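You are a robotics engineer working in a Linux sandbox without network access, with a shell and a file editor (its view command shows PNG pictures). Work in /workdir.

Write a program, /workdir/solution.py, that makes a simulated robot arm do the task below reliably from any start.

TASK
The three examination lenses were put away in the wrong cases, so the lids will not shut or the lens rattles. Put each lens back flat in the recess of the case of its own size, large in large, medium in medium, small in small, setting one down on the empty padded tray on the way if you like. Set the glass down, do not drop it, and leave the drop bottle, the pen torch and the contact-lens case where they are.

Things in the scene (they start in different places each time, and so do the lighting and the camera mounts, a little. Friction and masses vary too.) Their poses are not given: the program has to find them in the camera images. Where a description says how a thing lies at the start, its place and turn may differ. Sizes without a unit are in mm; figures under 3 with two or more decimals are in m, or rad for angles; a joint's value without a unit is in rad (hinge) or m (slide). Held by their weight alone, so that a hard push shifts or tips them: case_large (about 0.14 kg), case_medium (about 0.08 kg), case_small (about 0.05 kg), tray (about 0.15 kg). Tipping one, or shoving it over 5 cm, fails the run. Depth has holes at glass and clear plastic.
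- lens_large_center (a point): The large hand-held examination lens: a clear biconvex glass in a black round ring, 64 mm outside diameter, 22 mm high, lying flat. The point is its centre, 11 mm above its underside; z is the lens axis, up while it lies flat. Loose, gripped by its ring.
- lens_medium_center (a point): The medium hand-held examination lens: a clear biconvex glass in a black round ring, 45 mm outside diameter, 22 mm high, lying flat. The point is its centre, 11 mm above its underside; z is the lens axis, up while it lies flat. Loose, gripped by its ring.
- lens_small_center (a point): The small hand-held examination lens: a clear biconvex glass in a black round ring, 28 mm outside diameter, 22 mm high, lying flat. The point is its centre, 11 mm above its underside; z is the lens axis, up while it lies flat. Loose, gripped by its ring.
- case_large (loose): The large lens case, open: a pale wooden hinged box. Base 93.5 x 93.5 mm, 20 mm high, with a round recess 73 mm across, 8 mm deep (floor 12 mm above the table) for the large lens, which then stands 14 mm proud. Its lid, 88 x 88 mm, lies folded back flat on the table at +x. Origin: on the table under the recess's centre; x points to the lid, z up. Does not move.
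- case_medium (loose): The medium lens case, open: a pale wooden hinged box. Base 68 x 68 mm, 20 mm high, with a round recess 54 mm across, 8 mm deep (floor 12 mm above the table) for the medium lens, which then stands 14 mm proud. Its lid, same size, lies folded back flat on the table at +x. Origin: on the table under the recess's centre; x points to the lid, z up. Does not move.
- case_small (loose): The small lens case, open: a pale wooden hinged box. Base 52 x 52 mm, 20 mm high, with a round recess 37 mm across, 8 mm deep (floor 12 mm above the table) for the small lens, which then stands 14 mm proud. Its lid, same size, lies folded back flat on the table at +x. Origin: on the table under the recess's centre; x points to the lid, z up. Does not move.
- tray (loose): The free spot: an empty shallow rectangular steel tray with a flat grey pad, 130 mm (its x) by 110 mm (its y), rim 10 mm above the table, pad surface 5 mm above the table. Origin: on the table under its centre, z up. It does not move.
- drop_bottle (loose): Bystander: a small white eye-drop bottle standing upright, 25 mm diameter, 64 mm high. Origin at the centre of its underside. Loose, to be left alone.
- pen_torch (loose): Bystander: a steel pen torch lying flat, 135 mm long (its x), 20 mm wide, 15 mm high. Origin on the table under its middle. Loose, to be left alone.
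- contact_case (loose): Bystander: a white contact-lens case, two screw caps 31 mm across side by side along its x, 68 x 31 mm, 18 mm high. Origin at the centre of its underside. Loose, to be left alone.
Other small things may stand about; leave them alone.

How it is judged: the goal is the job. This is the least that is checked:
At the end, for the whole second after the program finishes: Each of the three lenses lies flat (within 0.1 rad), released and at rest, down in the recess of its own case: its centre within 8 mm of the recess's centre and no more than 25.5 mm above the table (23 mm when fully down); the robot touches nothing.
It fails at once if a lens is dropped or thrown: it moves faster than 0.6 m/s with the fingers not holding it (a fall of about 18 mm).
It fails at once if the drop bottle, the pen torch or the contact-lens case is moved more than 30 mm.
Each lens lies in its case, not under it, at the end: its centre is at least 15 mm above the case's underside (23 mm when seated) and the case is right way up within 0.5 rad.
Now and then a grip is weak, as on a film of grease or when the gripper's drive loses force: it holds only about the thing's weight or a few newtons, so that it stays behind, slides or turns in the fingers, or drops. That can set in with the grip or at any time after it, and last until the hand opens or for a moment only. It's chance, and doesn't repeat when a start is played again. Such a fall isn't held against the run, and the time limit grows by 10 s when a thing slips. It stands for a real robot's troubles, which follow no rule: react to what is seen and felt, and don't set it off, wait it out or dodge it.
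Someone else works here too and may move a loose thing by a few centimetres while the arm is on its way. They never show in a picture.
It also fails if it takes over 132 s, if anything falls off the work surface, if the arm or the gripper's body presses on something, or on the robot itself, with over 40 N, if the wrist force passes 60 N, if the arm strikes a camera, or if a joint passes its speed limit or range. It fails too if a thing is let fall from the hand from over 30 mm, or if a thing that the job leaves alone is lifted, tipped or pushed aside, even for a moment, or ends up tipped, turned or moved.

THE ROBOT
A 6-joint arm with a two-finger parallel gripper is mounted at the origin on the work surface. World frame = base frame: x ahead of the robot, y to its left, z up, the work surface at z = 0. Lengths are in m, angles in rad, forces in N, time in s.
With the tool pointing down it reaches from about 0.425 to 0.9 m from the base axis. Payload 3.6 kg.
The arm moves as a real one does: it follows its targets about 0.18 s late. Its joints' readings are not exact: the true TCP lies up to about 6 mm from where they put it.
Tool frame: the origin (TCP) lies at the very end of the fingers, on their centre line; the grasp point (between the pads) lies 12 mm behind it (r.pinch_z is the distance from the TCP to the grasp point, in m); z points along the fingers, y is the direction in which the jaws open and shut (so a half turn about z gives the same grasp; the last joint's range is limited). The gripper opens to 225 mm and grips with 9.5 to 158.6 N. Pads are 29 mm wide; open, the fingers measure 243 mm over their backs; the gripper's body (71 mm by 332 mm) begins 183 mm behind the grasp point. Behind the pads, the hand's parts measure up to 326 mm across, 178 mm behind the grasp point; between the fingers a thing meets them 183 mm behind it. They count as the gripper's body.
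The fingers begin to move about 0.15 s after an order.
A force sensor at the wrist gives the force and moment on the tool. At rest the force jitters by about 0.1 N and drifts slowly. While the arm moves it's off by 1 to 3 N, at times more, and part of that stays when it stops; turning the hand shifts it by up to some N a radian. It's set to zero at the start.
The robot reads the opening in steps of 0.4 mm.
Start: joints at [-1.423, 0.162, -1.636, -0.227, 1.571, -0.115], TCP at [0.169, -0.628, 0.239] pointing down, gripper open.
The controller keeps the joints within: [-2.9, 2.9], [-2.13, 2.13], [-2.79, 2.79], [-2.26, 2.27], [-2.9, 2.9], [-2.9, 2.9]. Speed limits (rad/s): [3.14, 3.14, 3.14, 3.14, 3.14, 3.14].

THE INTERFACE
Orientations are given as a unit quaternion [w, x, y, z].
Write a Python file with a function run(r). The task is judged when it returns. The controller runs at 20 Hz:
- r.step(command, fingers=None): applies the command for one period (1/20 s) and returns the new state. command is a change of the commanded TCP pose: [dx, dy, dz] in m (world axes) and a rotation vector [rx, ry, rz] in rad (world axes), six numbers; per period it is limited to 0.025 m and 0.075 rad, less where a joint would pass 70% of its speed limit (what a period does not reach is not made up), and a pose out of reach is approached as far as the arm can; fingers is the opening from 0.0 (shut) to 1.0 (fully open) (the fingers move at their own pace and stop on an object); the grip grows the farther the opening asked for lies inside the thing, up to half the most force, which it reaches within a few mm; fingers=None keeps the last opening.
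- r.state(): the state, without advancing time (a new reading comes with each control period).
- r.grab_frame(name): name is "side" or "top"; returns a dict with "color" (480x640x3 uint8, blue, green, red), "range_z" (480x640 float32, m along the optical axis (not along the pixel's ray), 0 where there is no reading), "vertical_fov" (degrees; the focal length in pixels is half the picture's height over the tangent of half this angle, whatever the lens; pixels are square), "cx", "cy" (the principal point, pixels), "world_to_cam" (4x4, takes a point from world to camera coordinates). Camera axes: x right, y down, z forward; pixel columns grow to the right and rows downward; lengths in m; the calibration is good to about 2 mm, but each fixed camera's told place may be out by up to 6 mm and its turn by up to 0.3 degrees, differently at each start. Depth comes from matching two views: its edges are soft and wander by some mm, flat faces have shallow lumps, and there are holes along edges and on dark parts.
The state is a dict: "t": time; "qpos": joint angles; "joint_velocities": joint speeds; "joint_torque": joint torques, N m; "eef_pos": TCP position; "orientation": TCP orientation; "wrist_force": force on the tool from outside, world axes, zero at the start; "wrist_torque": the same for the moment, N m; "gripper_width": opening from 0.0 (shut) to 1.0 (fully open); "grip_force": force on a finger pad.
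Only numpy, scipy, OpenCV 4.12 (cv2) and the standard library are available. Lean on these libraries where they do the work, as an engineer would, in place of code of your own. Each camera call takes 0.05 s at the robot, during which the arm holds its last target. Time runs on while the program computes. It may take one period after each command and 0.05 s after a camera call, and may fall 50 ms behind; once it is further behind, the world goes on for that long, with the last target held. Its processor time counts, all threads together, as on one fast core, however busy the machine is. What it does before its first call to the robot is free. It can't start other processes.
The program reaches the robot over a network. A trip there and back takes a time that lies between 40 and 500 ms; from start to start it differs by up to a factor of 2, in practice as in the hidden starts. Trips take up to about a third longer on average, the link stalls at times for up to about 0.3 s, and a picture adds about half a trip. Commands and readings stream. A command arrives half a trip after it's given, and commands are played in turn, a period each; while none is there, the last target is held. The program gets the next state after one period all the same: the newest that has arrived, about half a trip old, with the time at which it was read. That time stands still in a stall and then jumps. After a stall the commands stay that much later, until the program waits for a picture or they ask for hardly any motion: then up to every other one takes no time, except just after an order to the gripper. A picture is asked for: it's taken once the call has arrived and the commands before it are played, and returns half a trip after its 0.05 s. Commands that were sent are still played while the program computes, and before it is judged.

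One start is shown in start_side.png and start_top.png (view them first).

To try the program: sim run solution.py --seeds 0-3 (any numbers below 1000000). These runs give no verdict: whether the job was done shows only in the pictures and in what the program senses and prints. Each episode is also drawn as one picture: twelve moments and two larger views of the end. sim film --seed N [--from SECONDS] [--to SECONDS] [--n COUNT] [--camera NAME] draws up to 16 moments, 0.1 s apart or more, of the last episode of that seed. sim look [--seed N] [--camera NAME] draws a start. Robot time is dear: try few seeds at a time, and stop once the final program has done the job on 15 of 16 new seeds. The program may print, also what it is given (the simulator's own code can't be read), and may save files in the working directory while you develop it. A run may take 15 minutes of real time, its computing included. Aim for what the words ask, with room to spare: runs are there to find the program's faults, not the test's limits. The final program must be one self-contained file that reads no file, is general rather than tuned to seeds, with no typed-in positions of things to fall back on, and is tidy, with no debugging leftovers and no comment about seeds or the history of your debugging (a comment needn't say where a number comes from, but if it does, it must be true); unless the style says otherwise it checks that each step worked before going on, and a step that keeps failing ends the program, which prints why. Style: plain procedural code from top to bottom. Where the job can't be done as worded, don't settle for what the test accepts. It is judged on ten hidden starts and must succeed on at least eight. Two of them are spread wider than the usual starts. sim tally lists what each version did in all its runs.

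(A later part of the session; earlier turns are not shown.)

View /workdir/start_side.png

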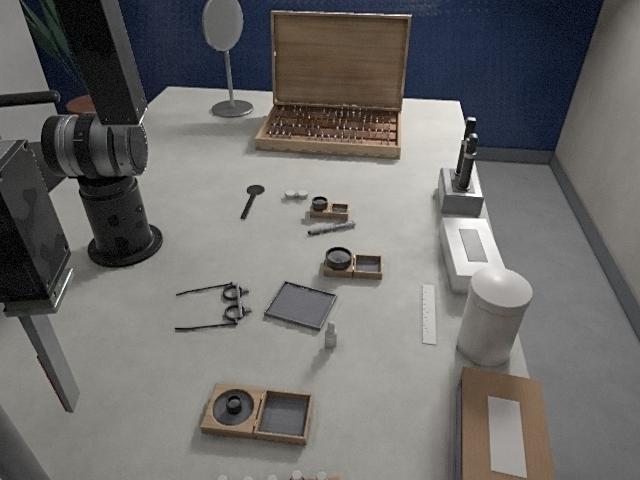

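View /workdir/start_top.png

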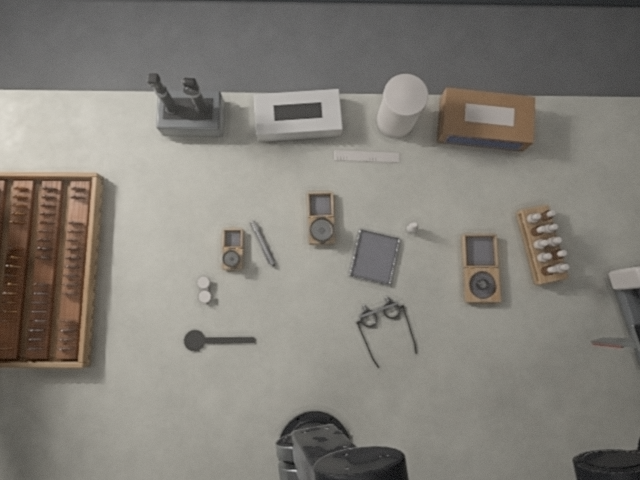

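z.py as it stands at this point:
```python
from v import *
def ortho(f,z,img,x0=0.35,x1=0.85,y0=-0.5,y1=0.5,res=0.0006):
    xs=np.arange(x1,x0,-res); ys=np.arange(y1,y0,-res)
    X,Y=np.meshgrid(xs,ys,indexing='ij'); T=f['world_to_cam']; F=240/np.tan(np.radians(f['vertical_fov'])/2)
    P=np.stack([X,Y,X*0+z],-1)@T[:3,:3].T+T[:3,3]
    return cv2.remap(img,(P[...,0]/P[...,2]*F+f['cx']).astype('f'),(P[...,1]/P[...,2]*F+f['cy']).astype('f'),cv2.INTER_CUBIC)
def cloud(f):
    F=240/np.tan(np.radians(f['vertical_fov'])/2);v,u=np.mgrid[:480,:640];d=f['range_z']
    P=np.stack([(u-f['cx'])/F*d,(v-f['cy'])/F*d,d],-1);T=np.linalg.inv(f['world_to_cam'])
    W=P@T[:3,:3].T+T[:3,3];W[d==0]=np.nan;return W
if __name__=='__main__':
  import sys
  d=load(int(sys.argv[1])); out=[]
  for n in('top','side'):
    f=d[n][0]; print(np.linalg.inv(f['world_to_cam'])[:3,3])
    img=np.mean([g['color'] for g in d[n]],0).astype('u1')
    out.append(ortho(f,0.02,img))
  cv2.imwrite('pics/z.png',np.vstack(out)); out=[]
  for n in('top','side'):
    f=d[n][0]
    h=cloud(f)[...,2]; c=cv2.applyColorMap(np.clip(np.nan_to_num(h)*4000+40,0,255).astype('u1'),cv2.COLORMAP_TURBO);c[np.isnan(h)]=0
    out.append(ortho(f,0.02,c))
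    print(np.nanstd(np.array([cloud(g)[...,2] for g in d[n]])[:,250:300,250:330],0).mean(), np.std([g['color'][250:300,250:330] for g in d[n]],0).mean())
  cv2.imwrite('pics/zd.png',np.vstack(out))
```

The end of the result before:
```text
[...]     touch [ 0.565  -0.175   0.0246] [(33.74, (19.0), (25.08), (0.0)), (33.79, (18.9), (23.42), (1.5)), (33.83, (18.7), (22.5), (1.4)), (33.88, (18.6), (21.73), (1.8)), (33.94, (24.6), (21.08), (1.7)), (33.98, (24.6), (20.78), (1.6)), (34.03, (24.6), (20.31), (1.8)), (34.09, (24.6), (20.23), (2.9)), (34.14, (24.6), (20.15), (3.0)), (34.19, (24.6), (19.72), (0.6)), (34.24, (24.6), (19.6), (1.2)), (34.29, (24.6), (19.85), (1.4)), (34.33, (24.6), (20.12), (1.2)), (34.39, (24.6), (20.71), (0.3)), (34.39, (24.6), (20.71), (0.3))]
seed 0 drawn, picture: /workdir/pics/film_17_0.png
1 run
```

```bash
cd /workdir; cat > e2v.py <<'E'
import pickle,cv2,numpy as np
fr,log=pickle.load(open('ex/e2.pkl','rb'))
def pr(f,p):
    T=f['world_to_cam'];F=240/np.tan(np.radians(f['vertical_fov'])/2);q=T[:3,:3]@p+T[:3,3];return q[0]/q[2]*F+f['cx'],q[1]/q[2]*F+f['cy']
rows=[]
for t,s,st in fr:
    col=[]
    for f in(t,s):
        u,v=pr(f,st['eef_pos']);u=int(u);v=int(v)
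        c=f['color'];h=np.dstack([(f['range_z']>0)*255]*3).astype('u1')
        for im in(c,h): col.append(cv2.resize(cv2.getRectSubPix(im,(60,60),(u,v)),None,fx=3,fy=3,interpolation=cv2.INTER_CUBIC))
    rows.append(np.vstack(col)); print(st['eef_pos'].round(4),st['grip_force'])
cv2.imwrite('pics/e.png',np.hstack(rows))
import itertools
for p,s in log[:110:2]: print(round(s['t'],2),(1e3*(s['eef_pos']-p)).round(1),s['wrist_force'].round(1))
E
python3 e2v.py
```

View /workdir/pics/e.png

```text
[0.613  0.2607 0.0906] 0.0
[0.613  0.2608 0.0315] 79.30002674460411
[0.6128 0.2608 0.1002] 79.29926097393036
[0.5501 0.4196 0.1005] 79.29877012968063
[0.5501 0.3296 0.1005] 79.29881751537323
[0.5001 0.2496 0.1005] 79.2995998263359
[ 0.5502 -0.2499  0.1005] 79.2994599044323
[ 0.55   -0.3302  0.1006] 79.29834678769112
[ 0.55   -0.4203  0.1006] 79.29917201399803
[ 0.5649 -0.1751  0.0249] 79.29929405450821
[ 0.5652 -0.3501  0.1006] 0.0
0.01 [-0.5 -0.3  0.1] [-0.2  0.   0.1]
0.11 [-4.  -2.5  1.3] [-0.   0.1  0.1]
0.21 [-10.8  -6.7   3.5] [0.1 0.1 0.3]
0.27 [-20.2 -12.7   6.6] [-1.  -0.5  0.2]
0.4 [-27.  -16.8   7.6] [-1.  -0.4  0.3]
0.52 [-33.6 -21.   10. ] [-0.9 -0.4  0. ]
0.61 [-41.4 -26.1  13. ] [-1.3 -0.4  0.9]
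0.7 [-48.6 -30.6  15.7] [-1.4 -0.3  0.5]
0.82 [-51.3 -32.5  16.8] [-1.7 -0.3  1. ]
0.91 [-57.3 -36.2  18.7] [-0.7 -0.8 -0.3]
1.02 [-59.4 -37.6  19.4] [0.4 0.  0.3]
1.1 [-65.8 -41.6  21.5] [-0.2 -0.   0. ]
1.21 [-66.3 -42.   22.5] [ 0.6  0.8 -0.6]
1.3 [-69.5 -44.4  26. ] [-1.8  0.9  0.3]
1.42 [-65.9 -42.9  26.8] [-0.5  0.3 -0.3]
1.52 [-65.8 -42.7  27. ] [0.5 1.1 0.3]
1.62 [-64.8 -42.1  26.7] [-0.   0.9  1. ]
1.72 [-63.1 -41.1  26.2] [ 0.7  1.4 -0.1]
1.81 [-62.7 -40.5  25.8] [0.1 0.3 0.2]
1.91 [-60.9 -36.6  22.5] [ 0.9 -0.4  0.7]
2.02 [-57.  -30.8  17.9] [-0.   0.6 -0.7]
2.1 [-55.7 -29.9  17.4] [0.1 0.3 0.6]
2.22 [-47.  -24.4  14.7] [-0.6 -0.4  0.1]
2.32 [-40.8 -20.5  12.8] [0.2 1.2 1. ]
2.42 [-33.8 -16.1  10.5] [ 0.8  0.6 -0.1]
2.51 [-26.8 -12.    8.4] [-0.3  0.2 -0.8]
2.61 [-16.8  -7.5   5.8] [ 0.9  0.2 -0.3]
2.72 [-7.7 -3.1  3. ] [ 1.1  1.5 -0.9]
2.82 [-2.9 -0.9  1.4] [ 1.   0.5 -0.2]
2.91 [-1.  -0.2  0.8] [ 0.6 -0.1  0. ]
3.02 [-0.2 -0.1  0.6] [ 0.  -0.2  0.3]
3.12 [ 1.4 -2.7  0.6] [ 0.5  0.  -0.1]
3.22 [  5.6 -10.    0.9] [ 0.3 -0.1  0.1]
3.32 [ 12.6 -21.6   1.6] [-0.3 -0.7 -0.3]
3.42 [ 19.6 -33.2   1.3] [ 0.6 -1.8  0.1]
3.52 [ 23.9 -42.    0.8] [ 0.5 -0.6 -0.9]
3.62 [ 28.4 -50.    1.4] [ 0.2 -1.4 -0.7]
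3.69 [ 34.5 -60.8   2. ] [ 0.4 -1.5  0.2]
3.81 [ 36.  -63.2   2.4] [ 0.9 -1.1 -0.4]
3.92 [ 37.1 -64.9   2.6] [ 0.6 -0.3 -0.8]
4.01 [ 39.3 -68.5   2.9] [ 0.3  0.4 -0.1]
4.12 [ 38.4 -66.5   3. ] [ 0.8 -1.1  0.2]
4.22 [ 37.6 -64.9   3.1] [ 0.5 -0.9  0.9]
4.32 [ 35.8 -61.6   3.1] [-0.1  0.4  0.2]
4.41 [ 34.2 -58.5   3.1] [-1.   1.4  0.3]
4.5 [ 31.4 -53.5   2.9] [-0.2  0.5 -0.4]
4.62 [ 24.9 -41.8   2.5] [-0.5  0.3  0. ]
4.72 [ 19.7 -32.1   2.3] [-0.5  0.3  0.2]
4.82 [ 13.5 -20.8   2.2] [-0.3  0.8 -0.4]
4.92 [  8.  -10.5   6.5] [-0.2  1.4  0.3]
5.02 [ 4.3 -4.4 17.3] [-0.5  0.9  0.4]
5.12 [ 0.3 -1.2 29.6] [-1.1  0.6 -2.4]
5.22 [ 0.4 -0.6 41.7] [ 0.6 -0.4  2.8]
5.32 [ 0.7 -0.6 47.1] [0.2 0.  0.3]
5.4 [ 0.8 -0.6 48.1] [-0.6  0.5 -0.4]
```

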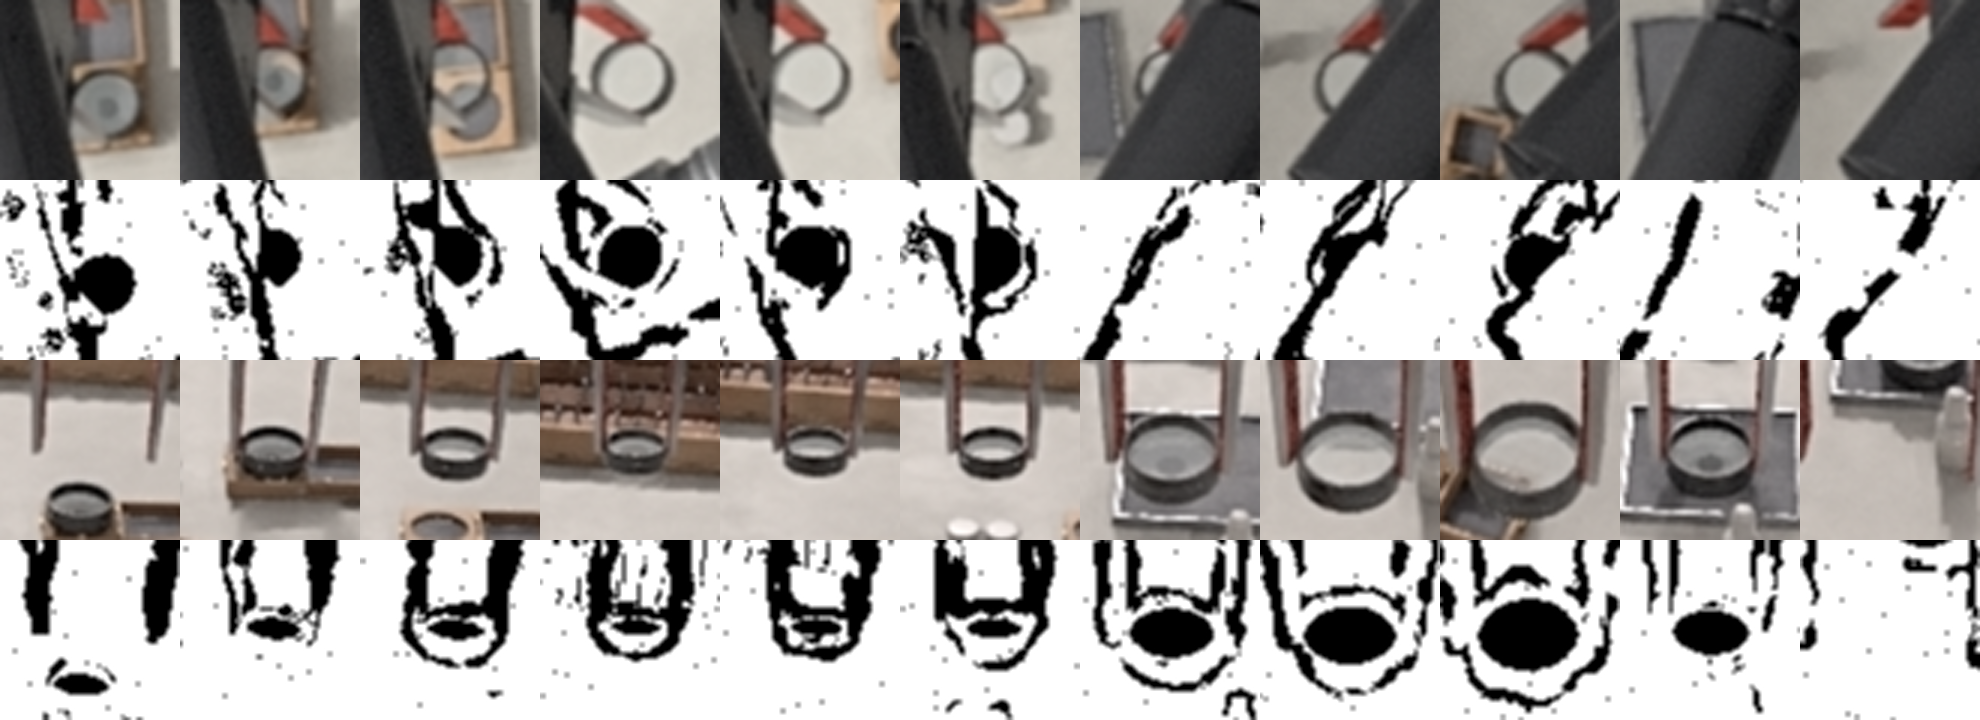

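```bash
cd /workdir; cat > lz.py <<'E'
from z import *
def pr(f,p):
    T=f['world_to_cam'];F=240/np.tan(np.radians(f['vertical_fov'])/2);q=np.asarray(p)@T[:3,:3].T+T[:3,3];return np.stack([q[...,0]/q[...,2]*F+f['cx'],q[...,1]/q[...,2]*F+f['cy']],-1)
L=[(0,.613,.261,.042),(0,.468,-.383,.042),(0,.474,.112,.034),(5,.612,-.291,.034),(5,.56,.006,.042),(5,.532,.447,.042),(4,.527,.396,.034),(4,.603,-.309,.042),(9,.605,.356,.034),(9,.478,.192,.042),(9,.53,-.381,.042),(10,.506,.141,.034),(10,.603,.308,.042),(6,.565,-.139,.034),(6,.571,-.006,.042),(11,.473,-.21,.034)]
cols=[]
for k,x,y,z in L:
    d=load(k);col=[]
    for n in('side','top'):
        f=d[n][0];u,v=pr(f,[x,y,z-.008]).round()
        col.append(cv2.resize(cv2.getRectSubPix(f['color'],(41,41),(u,v)),None,fx=6,fy=6,interpolation=cv2.INTER_NEAREST))
    cols.append(np.vstack(col))
cv2.imwrite('pics/e.png',cv2.convertScaleAbs(np.vstack([np.hstack(cols[:8]),np.hstack(cols[8:])]),alpha=1.3))
E
python3 lz.py
```

View /workdir/pics/e.png

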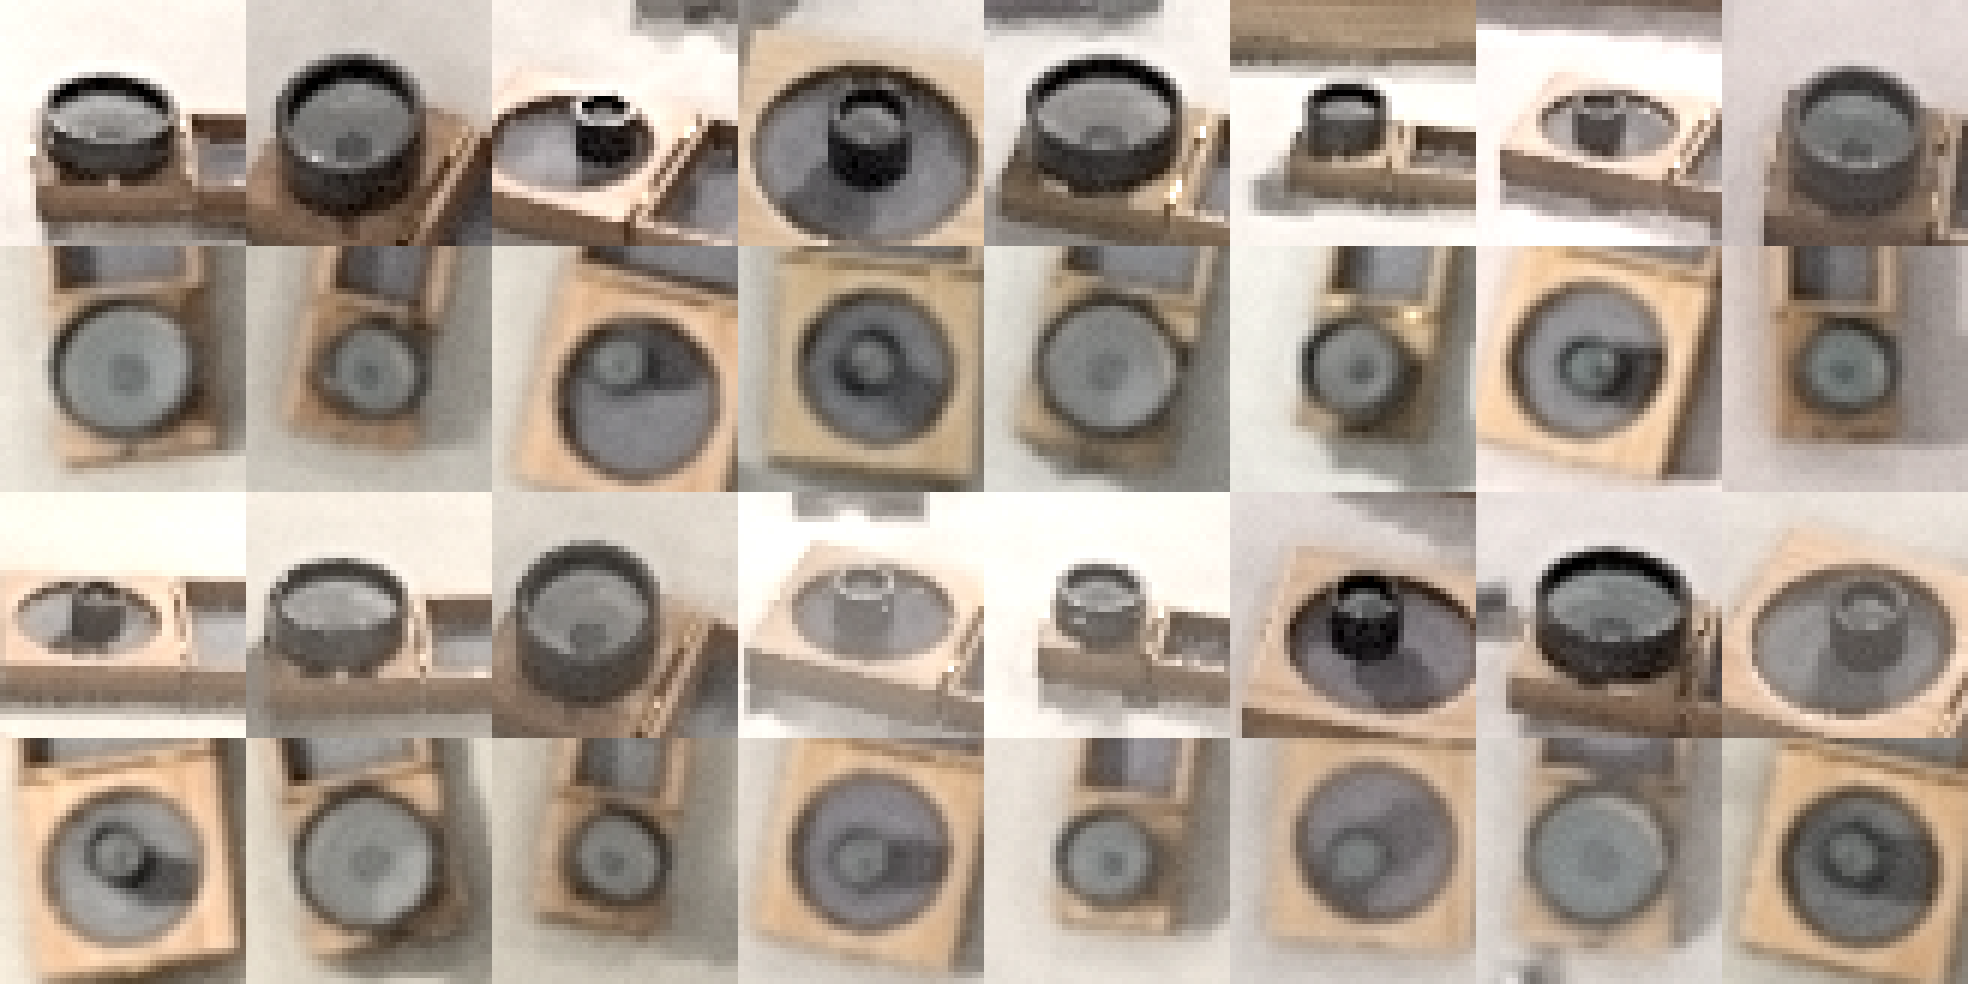

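```bash
cd /workdir; cat > fit.py <<'E'
from z import *
import time
from scipy.optimize import least_squares
def project(f,p):
    T=f['world_to_cam'];F=240/np.tan(np.radians(f['vertical_fov'])/2);q=np.asarray(p)@T[:3,:3].T+T[:3,3];return q[...,:2]/q[...,2:]*F+[f['cx'],f['cy']]
CASE={'large':(.0935,.088,.073),'medium':(.068,.068,.054),'small':(.052,.052,.037)}
G=dict(gap=.002,wall=.005,lidh=.02,lidf=.004,blur=1.2)
SQ=np.array([[1,1],[1,-1],[-1,-1],[-1,1]])/2
CI=np.c_[np.cos(np.arange(32)*np.pi/16),np.sin(np.arange(32)*np.pi/16)]/2
def layers(f,size,pose,box,G=G):
    base,lid,rec=CASE[size];c,s=np.cos(pose[2]),np.sin(pose[2]);u0,v0,w,h=box;S=4
    def fill(o,*zs):
        xy=o@[[c,s],[-s,c]]+pose[:2]
        px=np.vstack([project(f,np.c_[xy,np.full(len(xy),z)]) for z in zs])
        m=np.zeros((h*S,w*S),'u1');cv2.fillConvexPoly(m,cv2.convexHull(np.int32(((px-[u0,v0]+.5)*S-.5)*16)),255,cv2.LINE_AA,4);return m
    lc=[(base+lid)/2+G['gap'],0]
    body=fill(SQ*base,0,.02)|fill(SQ*lid+lc,0,G['lidh'])
    top=fill(SQ*base,.02)|fill(SQ*lid+lc,G['lidh'])
    a=fill(CI*rec,.02);b=fill(SQ*(lid-2*G['wall'])+lc,G['lidh'])
    fl=np.minimum(a,fill(CI*rec,.012))|np.minimum(b,fill(SQ*(lid-2*G['wall'])+lc,G['lidf']))
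    op=a|b
    m=np.dstack([cv2.subtract(top,op),cv2.subtract(body,top),cv2.subtract(op,fl),fl])
    return cv2.resize(m,(w,h),interpolation=cv2.INTER_AREA).astype('f')/255
def prep(f):
    c=f['color'].astype('f');c/=np.median(c[170:330,130:500].reshape(-1,3),0)
    return c[...,2]-c[...,0],c@np.float32([.114,.587,.299])
def setup(f,size,pose,lens):
    ch,Y=prep(f);base,lid,rec=CASE[size]
    o=np.array([[-base/2-.012,-base/2-.012],[-base/2-.012,base/2+.012],[base/2+lid+.014,-base/2-.012],[base/2+lid+.014,base/2+.012]])
    c,s=np.cos(pose[2]),np.sin(pose[2]);xy=o@[[c,s],[-s,c]]+pose[:2]
    px=np.vstack([project(f,np.c_[xy,[z]*4]) for z in(0,.02)]);box=cv2.boundingRect(px.astype('f'));u0,v0,w,h=box
    m=np.zeros((480,640),'u1');cv2.fillConvexPoly(m,cv2.convexHull(np.int32(px)),1)
    for p,d in lens:
        px=np.vstack([project(f,np.c_[CI*(d+.008)+p[:2],[z]*32]) for z in(p[2],p[2]+.022)]);cv2.fillConvexPoly(m,cv2.convexHull(np.int32(px.round())),0)
    sl=np.s_[v0:v0+h,u0:u0+w];m=m[sl]>0
    def res(q,G=G,full=False):
        L=cv2.GaussianBlur(layers(f,size,q,box,G)*Y[sl][...,None],(0,0),G['blur'])
        A=np.c_[L[m],np.ones(m.sum())];k=np.linalg.lstsq(A,ch[sl][m],rcond=None)[0]
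        if full: return k,ch[sl]*m,(L@k[:4]+k[4])*m
        return A@k-ch[sl][m]
    return res
def gn(res,q,st,n=6):
    q=np.array(q,float)
    for i in range(n):
        r=res(q);J=np.column_stack([(res(q+e)-res(q-e))/2 for e in np.diag(st)]);q-=np.linalg.lstsq(J,r,rcond=None)[0]*st
    return q
def coarse(f):
    ch,Y=prep(f);R=.004;im=ortho(f,.018,ch,.2,.95,-.7,.7,R);out={}
    for size,(base,lid,rec) in CASE.items():
        n=int((base/2+lid/2+.016)/R*1.15);g=(n-np.arange(2*n+1))*R;X,Yy=np.meshgrid(g,g,indexing='ij');best=(0,)
        for a in np.radians(np.arange(-180,180,10)):
            x=X*np.cos(a)+Yy*np.sin(a)+lid/2;y=-X*np.sin(a)+Yy*np.cos(a);lx=np.maximum(abs(x-(base+lid)/2-.002),abs(y))
            t=((np.maximum(abs(x),abs(y))<base/2)&(np.hypot(x,y)>rec/2))|((lx<lid/2+.001)&(lx>lid/2-.007))
            sc=cv2.matchTemplate(im,cv2.GaussianBlur(t.astype('f'),(0,0),.8),cv2.TM_CCOEFF_NORMED);_,v,_,(j,i)=cv2.minMaxLoc(sc)
            if v>best[0]:best=(v,[.95-(i+n)*R-lid/2*np.cos(a),.7-(j+n)*R-lid/2*np.sin(a),a])
        out[size]=best
    return out
def holes(f):
    n,l,st,c=cv2.connectedComponentsWithStats(cv2.morphologyEx((f['range_z']==0).astype('u1'),cv2.MORPH_OPEN,np.ones((3,3))))
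    F=240/np.tan(np.radians(f['vertical_fov'])/2);T=np.linalg.inv(f['world_to_cam']);o=[]
    for i in range(1,n):
        r=T[:3,:3]@[(c[i,0]-f['cx'])/F,(c[i,1]-f['cy'])/F,1]; s=(0.036-T[2,3])/r[2]; p=T[:3,3]+s*r;d=2*np.sqrt(st[i,4]/np.pi)*s/F
        if .35<p[0]<.7 and abs(p[1])<.5 and d>.015:o.append((np.r_[p[:2],.02 if d>.025 else .012],.064 if d>.045 else .045 if d>.025 else .028))
    return o
if __name__=='__main__':
  S=[]
  for k in range(12):
    d=load(k);f=d['top'][0];t=time.time();c=coarse(f);t=time.time()-t;print(k,round(t,2))
    for size,(v,q) in c.items():
        res=setup(f,size,q,holes(f));t=time.time();p=gn(res,q,[.001,.001,.02]);t=time.time()-t
        ps=[gn(setup(g,size,p,holes(g)),p,[.001,.001,.02],3) for g in d['top']]
        print('  ',size,round(v,2),(1e3*(p-q)).round(1),(1e3*np.std(ps,0)).round(2),res(p,full=True)[0].round(2),round(res(p).std(),3),round(t,3));S.append((size,setup(f,size,p,holes(f)),p))
  for size in CASE:
    Ss=[s for s in S if s[0]==size];keys=list(G)
    def allr(v): return np.concatenate([r(v[5+3*i:8+3*i],dict(zip(keys,v[:5]))) for i,(_,r,_) in enumerate(Ss)])
    v=gn(allr,np.r_[list(G.values()),np.ravel([s[2] for s in Ss])],np.r_[.001,.001,.002,.002,.1,[.001,.001,.02]*len(Ss)],4);print(size,dict(zip(keys,v[:5].round(4))),allr(v).std(),((v[5:].reshape(-1,3)-[s[2] for s in Ss])*1e3).mean(0))
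E
python3 fit.py 2>&1 | sed 's/np.float64//g'
```

```text
0 0.21
   large 0.88 [  3.3   3.4 -69.8] [0.01 0.03 0.32] [ 0.26  0.29  0.43 -0.07  0.02] 0.031 0.081
   medium 0.73 [  1.6  -1.9 -75.3] [0.04 0.06 0.2 ] [ 0.19  0.4   0.46 -0.11  0.02] 0.022 0.051
   small 0.79 [-1.6 -5.9 94. ] [0.04 0.02 0.47] [ 0.31  0.26  0.25 -0.04  0.03] 0.022 0.047
1 0.18
   large 0.85 [-0.8 -3.7 47.6] [0.01 0.01 0.19] [ 0.32  0.05  0.32 -0.02  0.01] 0.03 0.074
   medium 0.79 [ -1.4  -0.5 -43.5] [0.01 0.07 0.64] [ 0.28  0.3   0.36 -0.03  0.02] 0.022 0.055
   small 0.6 [ 10.9  -3.7 271. ] [0.26 0.67 9.2 ] [ 0.02  0.02  0.02  0.02 -0.  ] 0.005 0.03
2 0.12
   large 0.9 [  1.3   0.1 -27. ] [0.03 0.02 0.3 ] [ 0.34 -0.08  0.32 -0.03  0.02] 0.034 0.045
   medium 0.8 [  0.9   4.1 -54.7] [0.02 0.01 0.29] [ 0.31  0.28  0.33 -0.04  0.02] 0.022 0.032
   small 0.81 [  0.4  -0.8 -14.8] [0.01 0.02 0.63] [ 0.28  0.28  0.41 -0.06  0.02] 0.017 0.035
3 0.2
   large 0.86 [-1.  -2.9 44. ] [0.02 0.02 0.27] [ 0.26  0.02  0.32 -0.07  0.02] 0.033 0.064
   medium 0.68 [1.3 1.2 2.3] [0.03 0.03 0.51] [ 0.25  0.36  0.27 -0.08  0.03] 0.024 0.052
   small 0.8 [ 0.9 -0.9  2.5] [0.05 0.04 1.09] [ 0.23  0.33  0.36 -0.09  0.02] 0.022 0.047
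4 0.2
   large 0.91 [  2.4   1.8 -40.6] [0.01 0.03 0.34] [ 0.25  0.27  0.35 -0.04  0.01] 0.035 0.078
   medium 0.79 [-1.5 -1.5  3.6] [0.01 0.03 0.46] [ 0.29  0.23  0.25 -0.06  0.02] 0.021 0.052
   small 0.76 [ -1.9  -4.  -27. ] [0.02 0.04 0.81] [ 0.24  0.32  0.38 -0.09  0.02] 0.021 0.046
5 0.12
   large 0.9 [ 1.8 -2.6 65.1] [0.01 0.02 0.19] [ 0.27  0.1   0.29 -0.07  0.02] 0.025 0.075
   medium 0.81 [  0.1   4.  -56.7] [0.04 0.04 0.45] [ 0.25  0.32  0.28 -0.07  0.02] 0.02 0.031
   small 0.83 [-0.5 -1.4 39.6] [0.03 0.03 0.6 ] [ 0.29  0.23  0.31 -0.03  0.01] 0.021 0.029
6 0.12
   large 0.88 [  1.4   1.4 -56.3] [0.03 0.03 0.37] [ 0.25  0.    0.25 -0.02  0.02] 0.024 0.037
   medium 0.72 [-0.3 -4.1 88.8] [0.03 0.03 0.34] [ 0.22  0.22  0.23 -0.04  0.02] 0.018 0.031
   small 0.82 [ 0.9 -2.1 -7.9] [0.02 0.04 0.39] [0.25 0.17 0.23 0.   0.02] 0.017 0.029
7 0.15
   large 0.91 [-0.8 -3.6 42.1] [0.01 0.01 0.22] [ 0.3   0.04  0.35 -0.08  0.02] 0.03 0.068
   medium 0.78 [  1.9  -0.4 -17.1] [0.03 0.05 0.6 ] [ 0.26  0.45  0.34 -0.09  0.02] 0.021 0.037
   small 0.82 [-0.1  1.9 47. ] [0.02 0.02 0.25] [ 0.21  0.43  0.58 -0.11  0.02] 0.02 0.03
8 0.17
   large 0.89 [  0.3  -1.1 -31.4] [0.01 0.03 0.22] [ 0.25  0.09  0.28 -0.11  0.02] 0.03 0.071
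   medium 0.71 [  1.6  -4.2 106.2] [0.03 0.04 0.72] [ 0.22  0.3   0.3  -0.11  0.02] 0.02 0.055
   small 0.79 [ 1.1 -2.9 48.5] [0.02 0.03 0.38] [ 0.27  0.21  0.27 -0.06  0.03] 0.021 0.038
9 0.15
   large 0.89 [  2.5   3.1 -38.6] [0.01 0.01 0.05] [ 0.25  0.24  0.31 -0.06  0.02] 0.031 0.058
   medium 0.78 [-1.3  1.3 25. ] [0.01 0.02 0.08] [ 0.22  0.36  0.42 -0.08  0.02] 0.023 0.037
   small 0.79 [  0.8   0.2 -50.5] [0.03 0.03 0.56] [ 0.27  0.22  0.29 -0.06  0.03] 0.021 0.036
10 0.13
   large 0.89 [ 1.3 -2.  -3.9] [0.01 0.01 0.04] [ 0.27  0.08  0.27 -0.07  0.02] 0.031 0.052
   medium 0.71 [ -1.8   2.  -12. ] [0.04 0.08 1.18] [ 0.26  0.19  0.24 -0.08  0.03] 0.023 0.052
   small 0.8 [ 0.2 -1.8 81.9] [0.02 0.03 0.83] [ 0.22  0.24  0.25 -0.05  0.02] 0.018 0.051
11 0.12
   large 0.9 [  2.5   2.2 -54.1] [0.   0.03 0.37] [ 0.3   0.04  0.37 -0.06  0.02] 0.032 0.068
   medium 0.81 [-0.5  1.2 -8.6] [0.02 0.04 0.48] [ 0.27  0.35  0.39 -0.06  0.02] 0.023 0.048
   small 0.83 [ 0.3  1.1 -4.7] [0.02 0.02 0.32] [ 0.2   0.57  0.83 -0.1   0.02] 0.02 0.038
large {'gap': (-0.0027), 'wall': (0.0073), 'lidh': (0.0253), 'lidf': (0.0198), 'blur': (2.1723)} 0.01809915153574923 [ 1.45937095 -0.28745441 -0.96576193]
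medium {'gap': (0.0002), 'wall': (0.0069), 'lidh': (0.0234), 'lidf': (0.0167), 'blur': (2.0909)} 0.010299316258039818 [ 0.08021903 -0.42167319  0.14099681]
small {'gap': (0.0012), 'wall': (0.0072), 'lidh': (0.0245), 'lidf': (0.0057), 'blur': (2.0414)} 0.011335637594881605 [-0.3299793  -0.06683738  6.23482912]
```

```bash
cd /workdir; cat > fit2.py <<'E'
from fit import *
import fit,sys
G.update(gap=0.0005,wall=.007,lidh=.022,lidf=.008,blur=2.1)
fit.CASE['large']=(.0935,.088,.073)
def rim(f,size,p,lens):
    Y=prep(f)[1];rec=CASE[size][2];a=np.arange(48)*np.pi/24;u=np.c_[np.cos(a),np.sin(a)];rr=rec/2+np.arange(-.005,.0051,.00025)
    px=project(f,np.dstack([p[0]+u[:,:1]*rr,p[1]+u[:,1:]*rr,np.full((48,len(rr)),.02)])).astype('f')
    from scipy.ndimage import map_coordinates
    v=map_coordinates(Y,[px[...,1],px[...,0]],order=3);e=rr[np.gradient(v,axis=1).argmax(1)]
    r=least_squares(lambda q:(u@q[:2]+q[2]-(e-rec/2)*1e3),[0,0,0],loss='cauchy',f_scale=.5);return r.x,np.median(abs(r.fun))
S=[];V=[]
for k in range(12):
    d=load(k);f=d['top'][0];c=coarse(f)
    for size,(v,q) in c.items():
        if v<.65: continue
        G['gap']=-.0025 if size=='large' else .0005
        p=gn(setup(f,size,q,holes(f)),q,[.001,.001,.02]);g=d['side'][0]
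        ps=gn(setup(g,size,p,holes(f)),p,[.001,.001,.02]);r2=setup(g,size,ps,holes(f));r1=setup(f,size,p,holes(f))
        print(k,size,p.round(3),(1e3*(ps-p)).round(1),r1(p).std().round(3),r2(ps).std().round(3),np.round(rim(f,size,p,0)[0],1) if size=='large' else '')
        S+=[(size,r1,p,0),(size,r2,ps,1)]
        if k in(0,4):
            for r,q in((r1,p),(r2,ps)):
                _,a,b=r(q,full=True);o=np.zeros((90,360));h,w=min(a.shape[0],90),min(a.shape[1],120);o[:h,:w]=a[:h,:w];o[:h,120:120+w]=b[:h,:w];o[:h,240:240+w]=(a-b)[:h,:w]*3+.15;V.append(o)
cv2.imwrite('pics/e.png',cv2.resize(np.clip(np.hstack([np.vstack(V[:6]),np.vstack(V[6:])])*500+40,0,255),None,fx=2.5,fy=2.5))
for cam in(0,1):
  for size in CASE:
    Ss=[s for s in S if s[0]==size and s[3]==cam];keys=list(G)
    def allr(v): return np.concatenate([r(v[5+3*i:8+3*i],dict(zip(keys,v[:5]))) for i,(_,r,_,_) in enumerate(Ss)])
    v=gn(allr,np.r_[list(G.values()),np.ravel([s[2] for s in Ss])],np.r_[.001,.001,.002,.002,.1,[.001,.001,.02]*len(Ss)],4);print(size,dict(zip(keys,v[:5].round(4))),allr(v).std())
E
python3 fit2.py 2>&1 | sed 's/np.float64//g'
```

View /workdir/pics/e.png

```text
[ WARN:0@7.710] global loadsave.cpp:1063 imwrite_ Unsupported depth image for selected encoder is fallbacked to CV_8U.
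0 large [ 0.463  0.102 -0.245] [ -5.5   0.1 -28.8] 0.022 0.022 [-1.8  1.2 -0.9]
0 medium [ 0.685  0.268 -3.035] [ -7.2  -1.  -18. ] 0.019 0.019 
0 small [ 0.468 -0.384 -0.246] [ -3.2  -2.3 -38.1] 0.009 0.019 
1 large [0.512 0.301 0.218] [  7.8 -17.5 -27.6] 0.019 0.021 [-0.7  0.8 -1. ]
1 medium [ 0.567 -0.049 -0.042] [  6.7 -16.  -41.1] 0.007 0.016 
2 large [ 0.469  0.04  -0.204] [ -0.6   0.6 -12. ] 0.021 0.024 [-1.   1.6 -0.8]
2 medium [ 0.546 -0.114 -0.227] [-2.1  0.9 -5.9] 0.009 0.015 
2 small [ 0.652 -0.362  2.953] [-1.4  4.2  8.9] 0.012 0.019 
3 large [0.555 0.049 0.041] [  3.3  -0.8 -26.6] 0.021 0.023 [-1.4  1.1 -0.8]
3 medium [ 0.47  -0.081 -0.171] [ 2.8 -5.  17.4] 0.01 0.029 
3 small [ 0.489 -0.273 -3.141] [1.9 2.7 1.1] 0.016 0.022 
4 large [ 0.535  0.401 -0.219] [ -1.1   1.4 -13.6] 0.024 0.017 [-1.4  1.7 -0.9]
4 medium [ 0.539 -0.052 -0.169] [  3.2  -2.7 -20.3] 0.009 0.013 
4 small [ 0.658 -0.312 -3.173] [ 4.  -2.  -5.8] 0.014 0.017 
5 large [ 0.614 -0.299 -0.104] [  2.    0.2 -16.9] 0.014 0.019 [-1.   1.  -0.9]
5 medium [ 0.561  0.005 -0.23 ] [-0.3  2.4 -7.8] 0.008 0.014 
5 small [ 0.532  0.446 -0.136] [ -3.4   9.6 -16.6] 0.01 0.014 
6 large [ 0.577 -0.151 -0.053] [  5.2   5.6 -24.7] 0.015 0.018 [-1.4  0.7 -0.6]
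6 medium [ 0.573 -0.007 -0.087] [  4.9   5.9 -23.2] 0.009 0.013 
6 small [ 0.398 -0.327  0.176] [  3.8   5.3 -23.3] 0.008 0.015 
7 large [ 0.584 -0.088 -0.133] [ -1.6   4.  -27.3] 0.018 0.018 [-1.3  1.3 -0.7]
7 medium [0.458 0.145 0.157] [ -2.9   2.  -21.2] 0.008 0.015 
7 small [0.563 0.293 3.022] [ -4.1   4.6 -41.4] 0.019 0.011 
8 large [ 0.436 -0.136  0.149] [  0.   -5.6 -23.8] 0.018 0.018 [-1.3  0.4 -0.8]
8 medium [ 0.562  0.105 -0.071] [ -0.4  -5.6 -22.2] 0.008 0.01 
8 small [ 0.526 -0.406 -0.114] [  0.   -3.9 -31.7] 0.009 0.012 
9 large [0.603 0.356 0.13 ] [-12.9   1.3 -16.4] 0.022 0.019 [-0.9  1.8 -0.2]
9 medium [0.479 0.191 0.199] [-10.7   1.1 -19.6] 0.011 0.018 
9 small [ 0.529 -0.383 -0.214] [ -7.4  -2.6 -21.6] 0.009 0.015 
10 large [ 0.513  0.137 -0.182] [ -1.   13.2 -21.1] 0.02 0.02 [-0.8  1.9 -0.7]
10 medium [ 0.627 -0.02   0.165] [  0.    8.7 -12. ] 0.009 0.01 
10 small [ 0.605  0.306 -0.1  ] [-2.1 13.4  6.1] 0.008 0.011 
11 large [ 0.471 -0.218 -0.225] [  7.4   1.6 -25.1] 0.018 0.016 [-1.3  1.2 -0.8]
11 medium [ 0.58   0.318 -0.186] [  7.5   7.8 -30.3] 0.011 0.012 
11 small [ 0.6    0.117 -3.138] [  5.5   3.9 -27.2] 0.016 0.013 
large {'gap': (-0.0027), 'wall': (0.0073), 'lidh': (0.0255), 'lidf': (0.0199), 'blur': (2.1742)} 0.018073414923465803
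medium {'gap': (0.0003), 'wall': (0.0069), 'lidh': (0.0233), 'lidf': (0.0132), 'blur': (2.0842)} 0.010316925516421053
small {'gap': (0.0012), 'wall': (0.0072), 'lidh': (0.0244), 'lidf': (0.0058), 'blur': (2.0429)} 0.011818909452916245
large {'gap': (-0.0008), 'wall': (0.0059), 'lidh': (0.0203), 'lidf': (0.0049), 'blur': (2.2276)} 0.017894213756568904
medium {'gap': (0.0024), 'wall': (0.0064), 'lidh': (0.0176), 'lidf': (0.0069), 'blur': (1.9922)} 0.013222780867969939
small {'gap': (0.0026), 'wall': (0.0058), 'lidh': (0.0191), 'lidf': (0.0083), 'blur': (2.1113)} 0.014120693895424575
```

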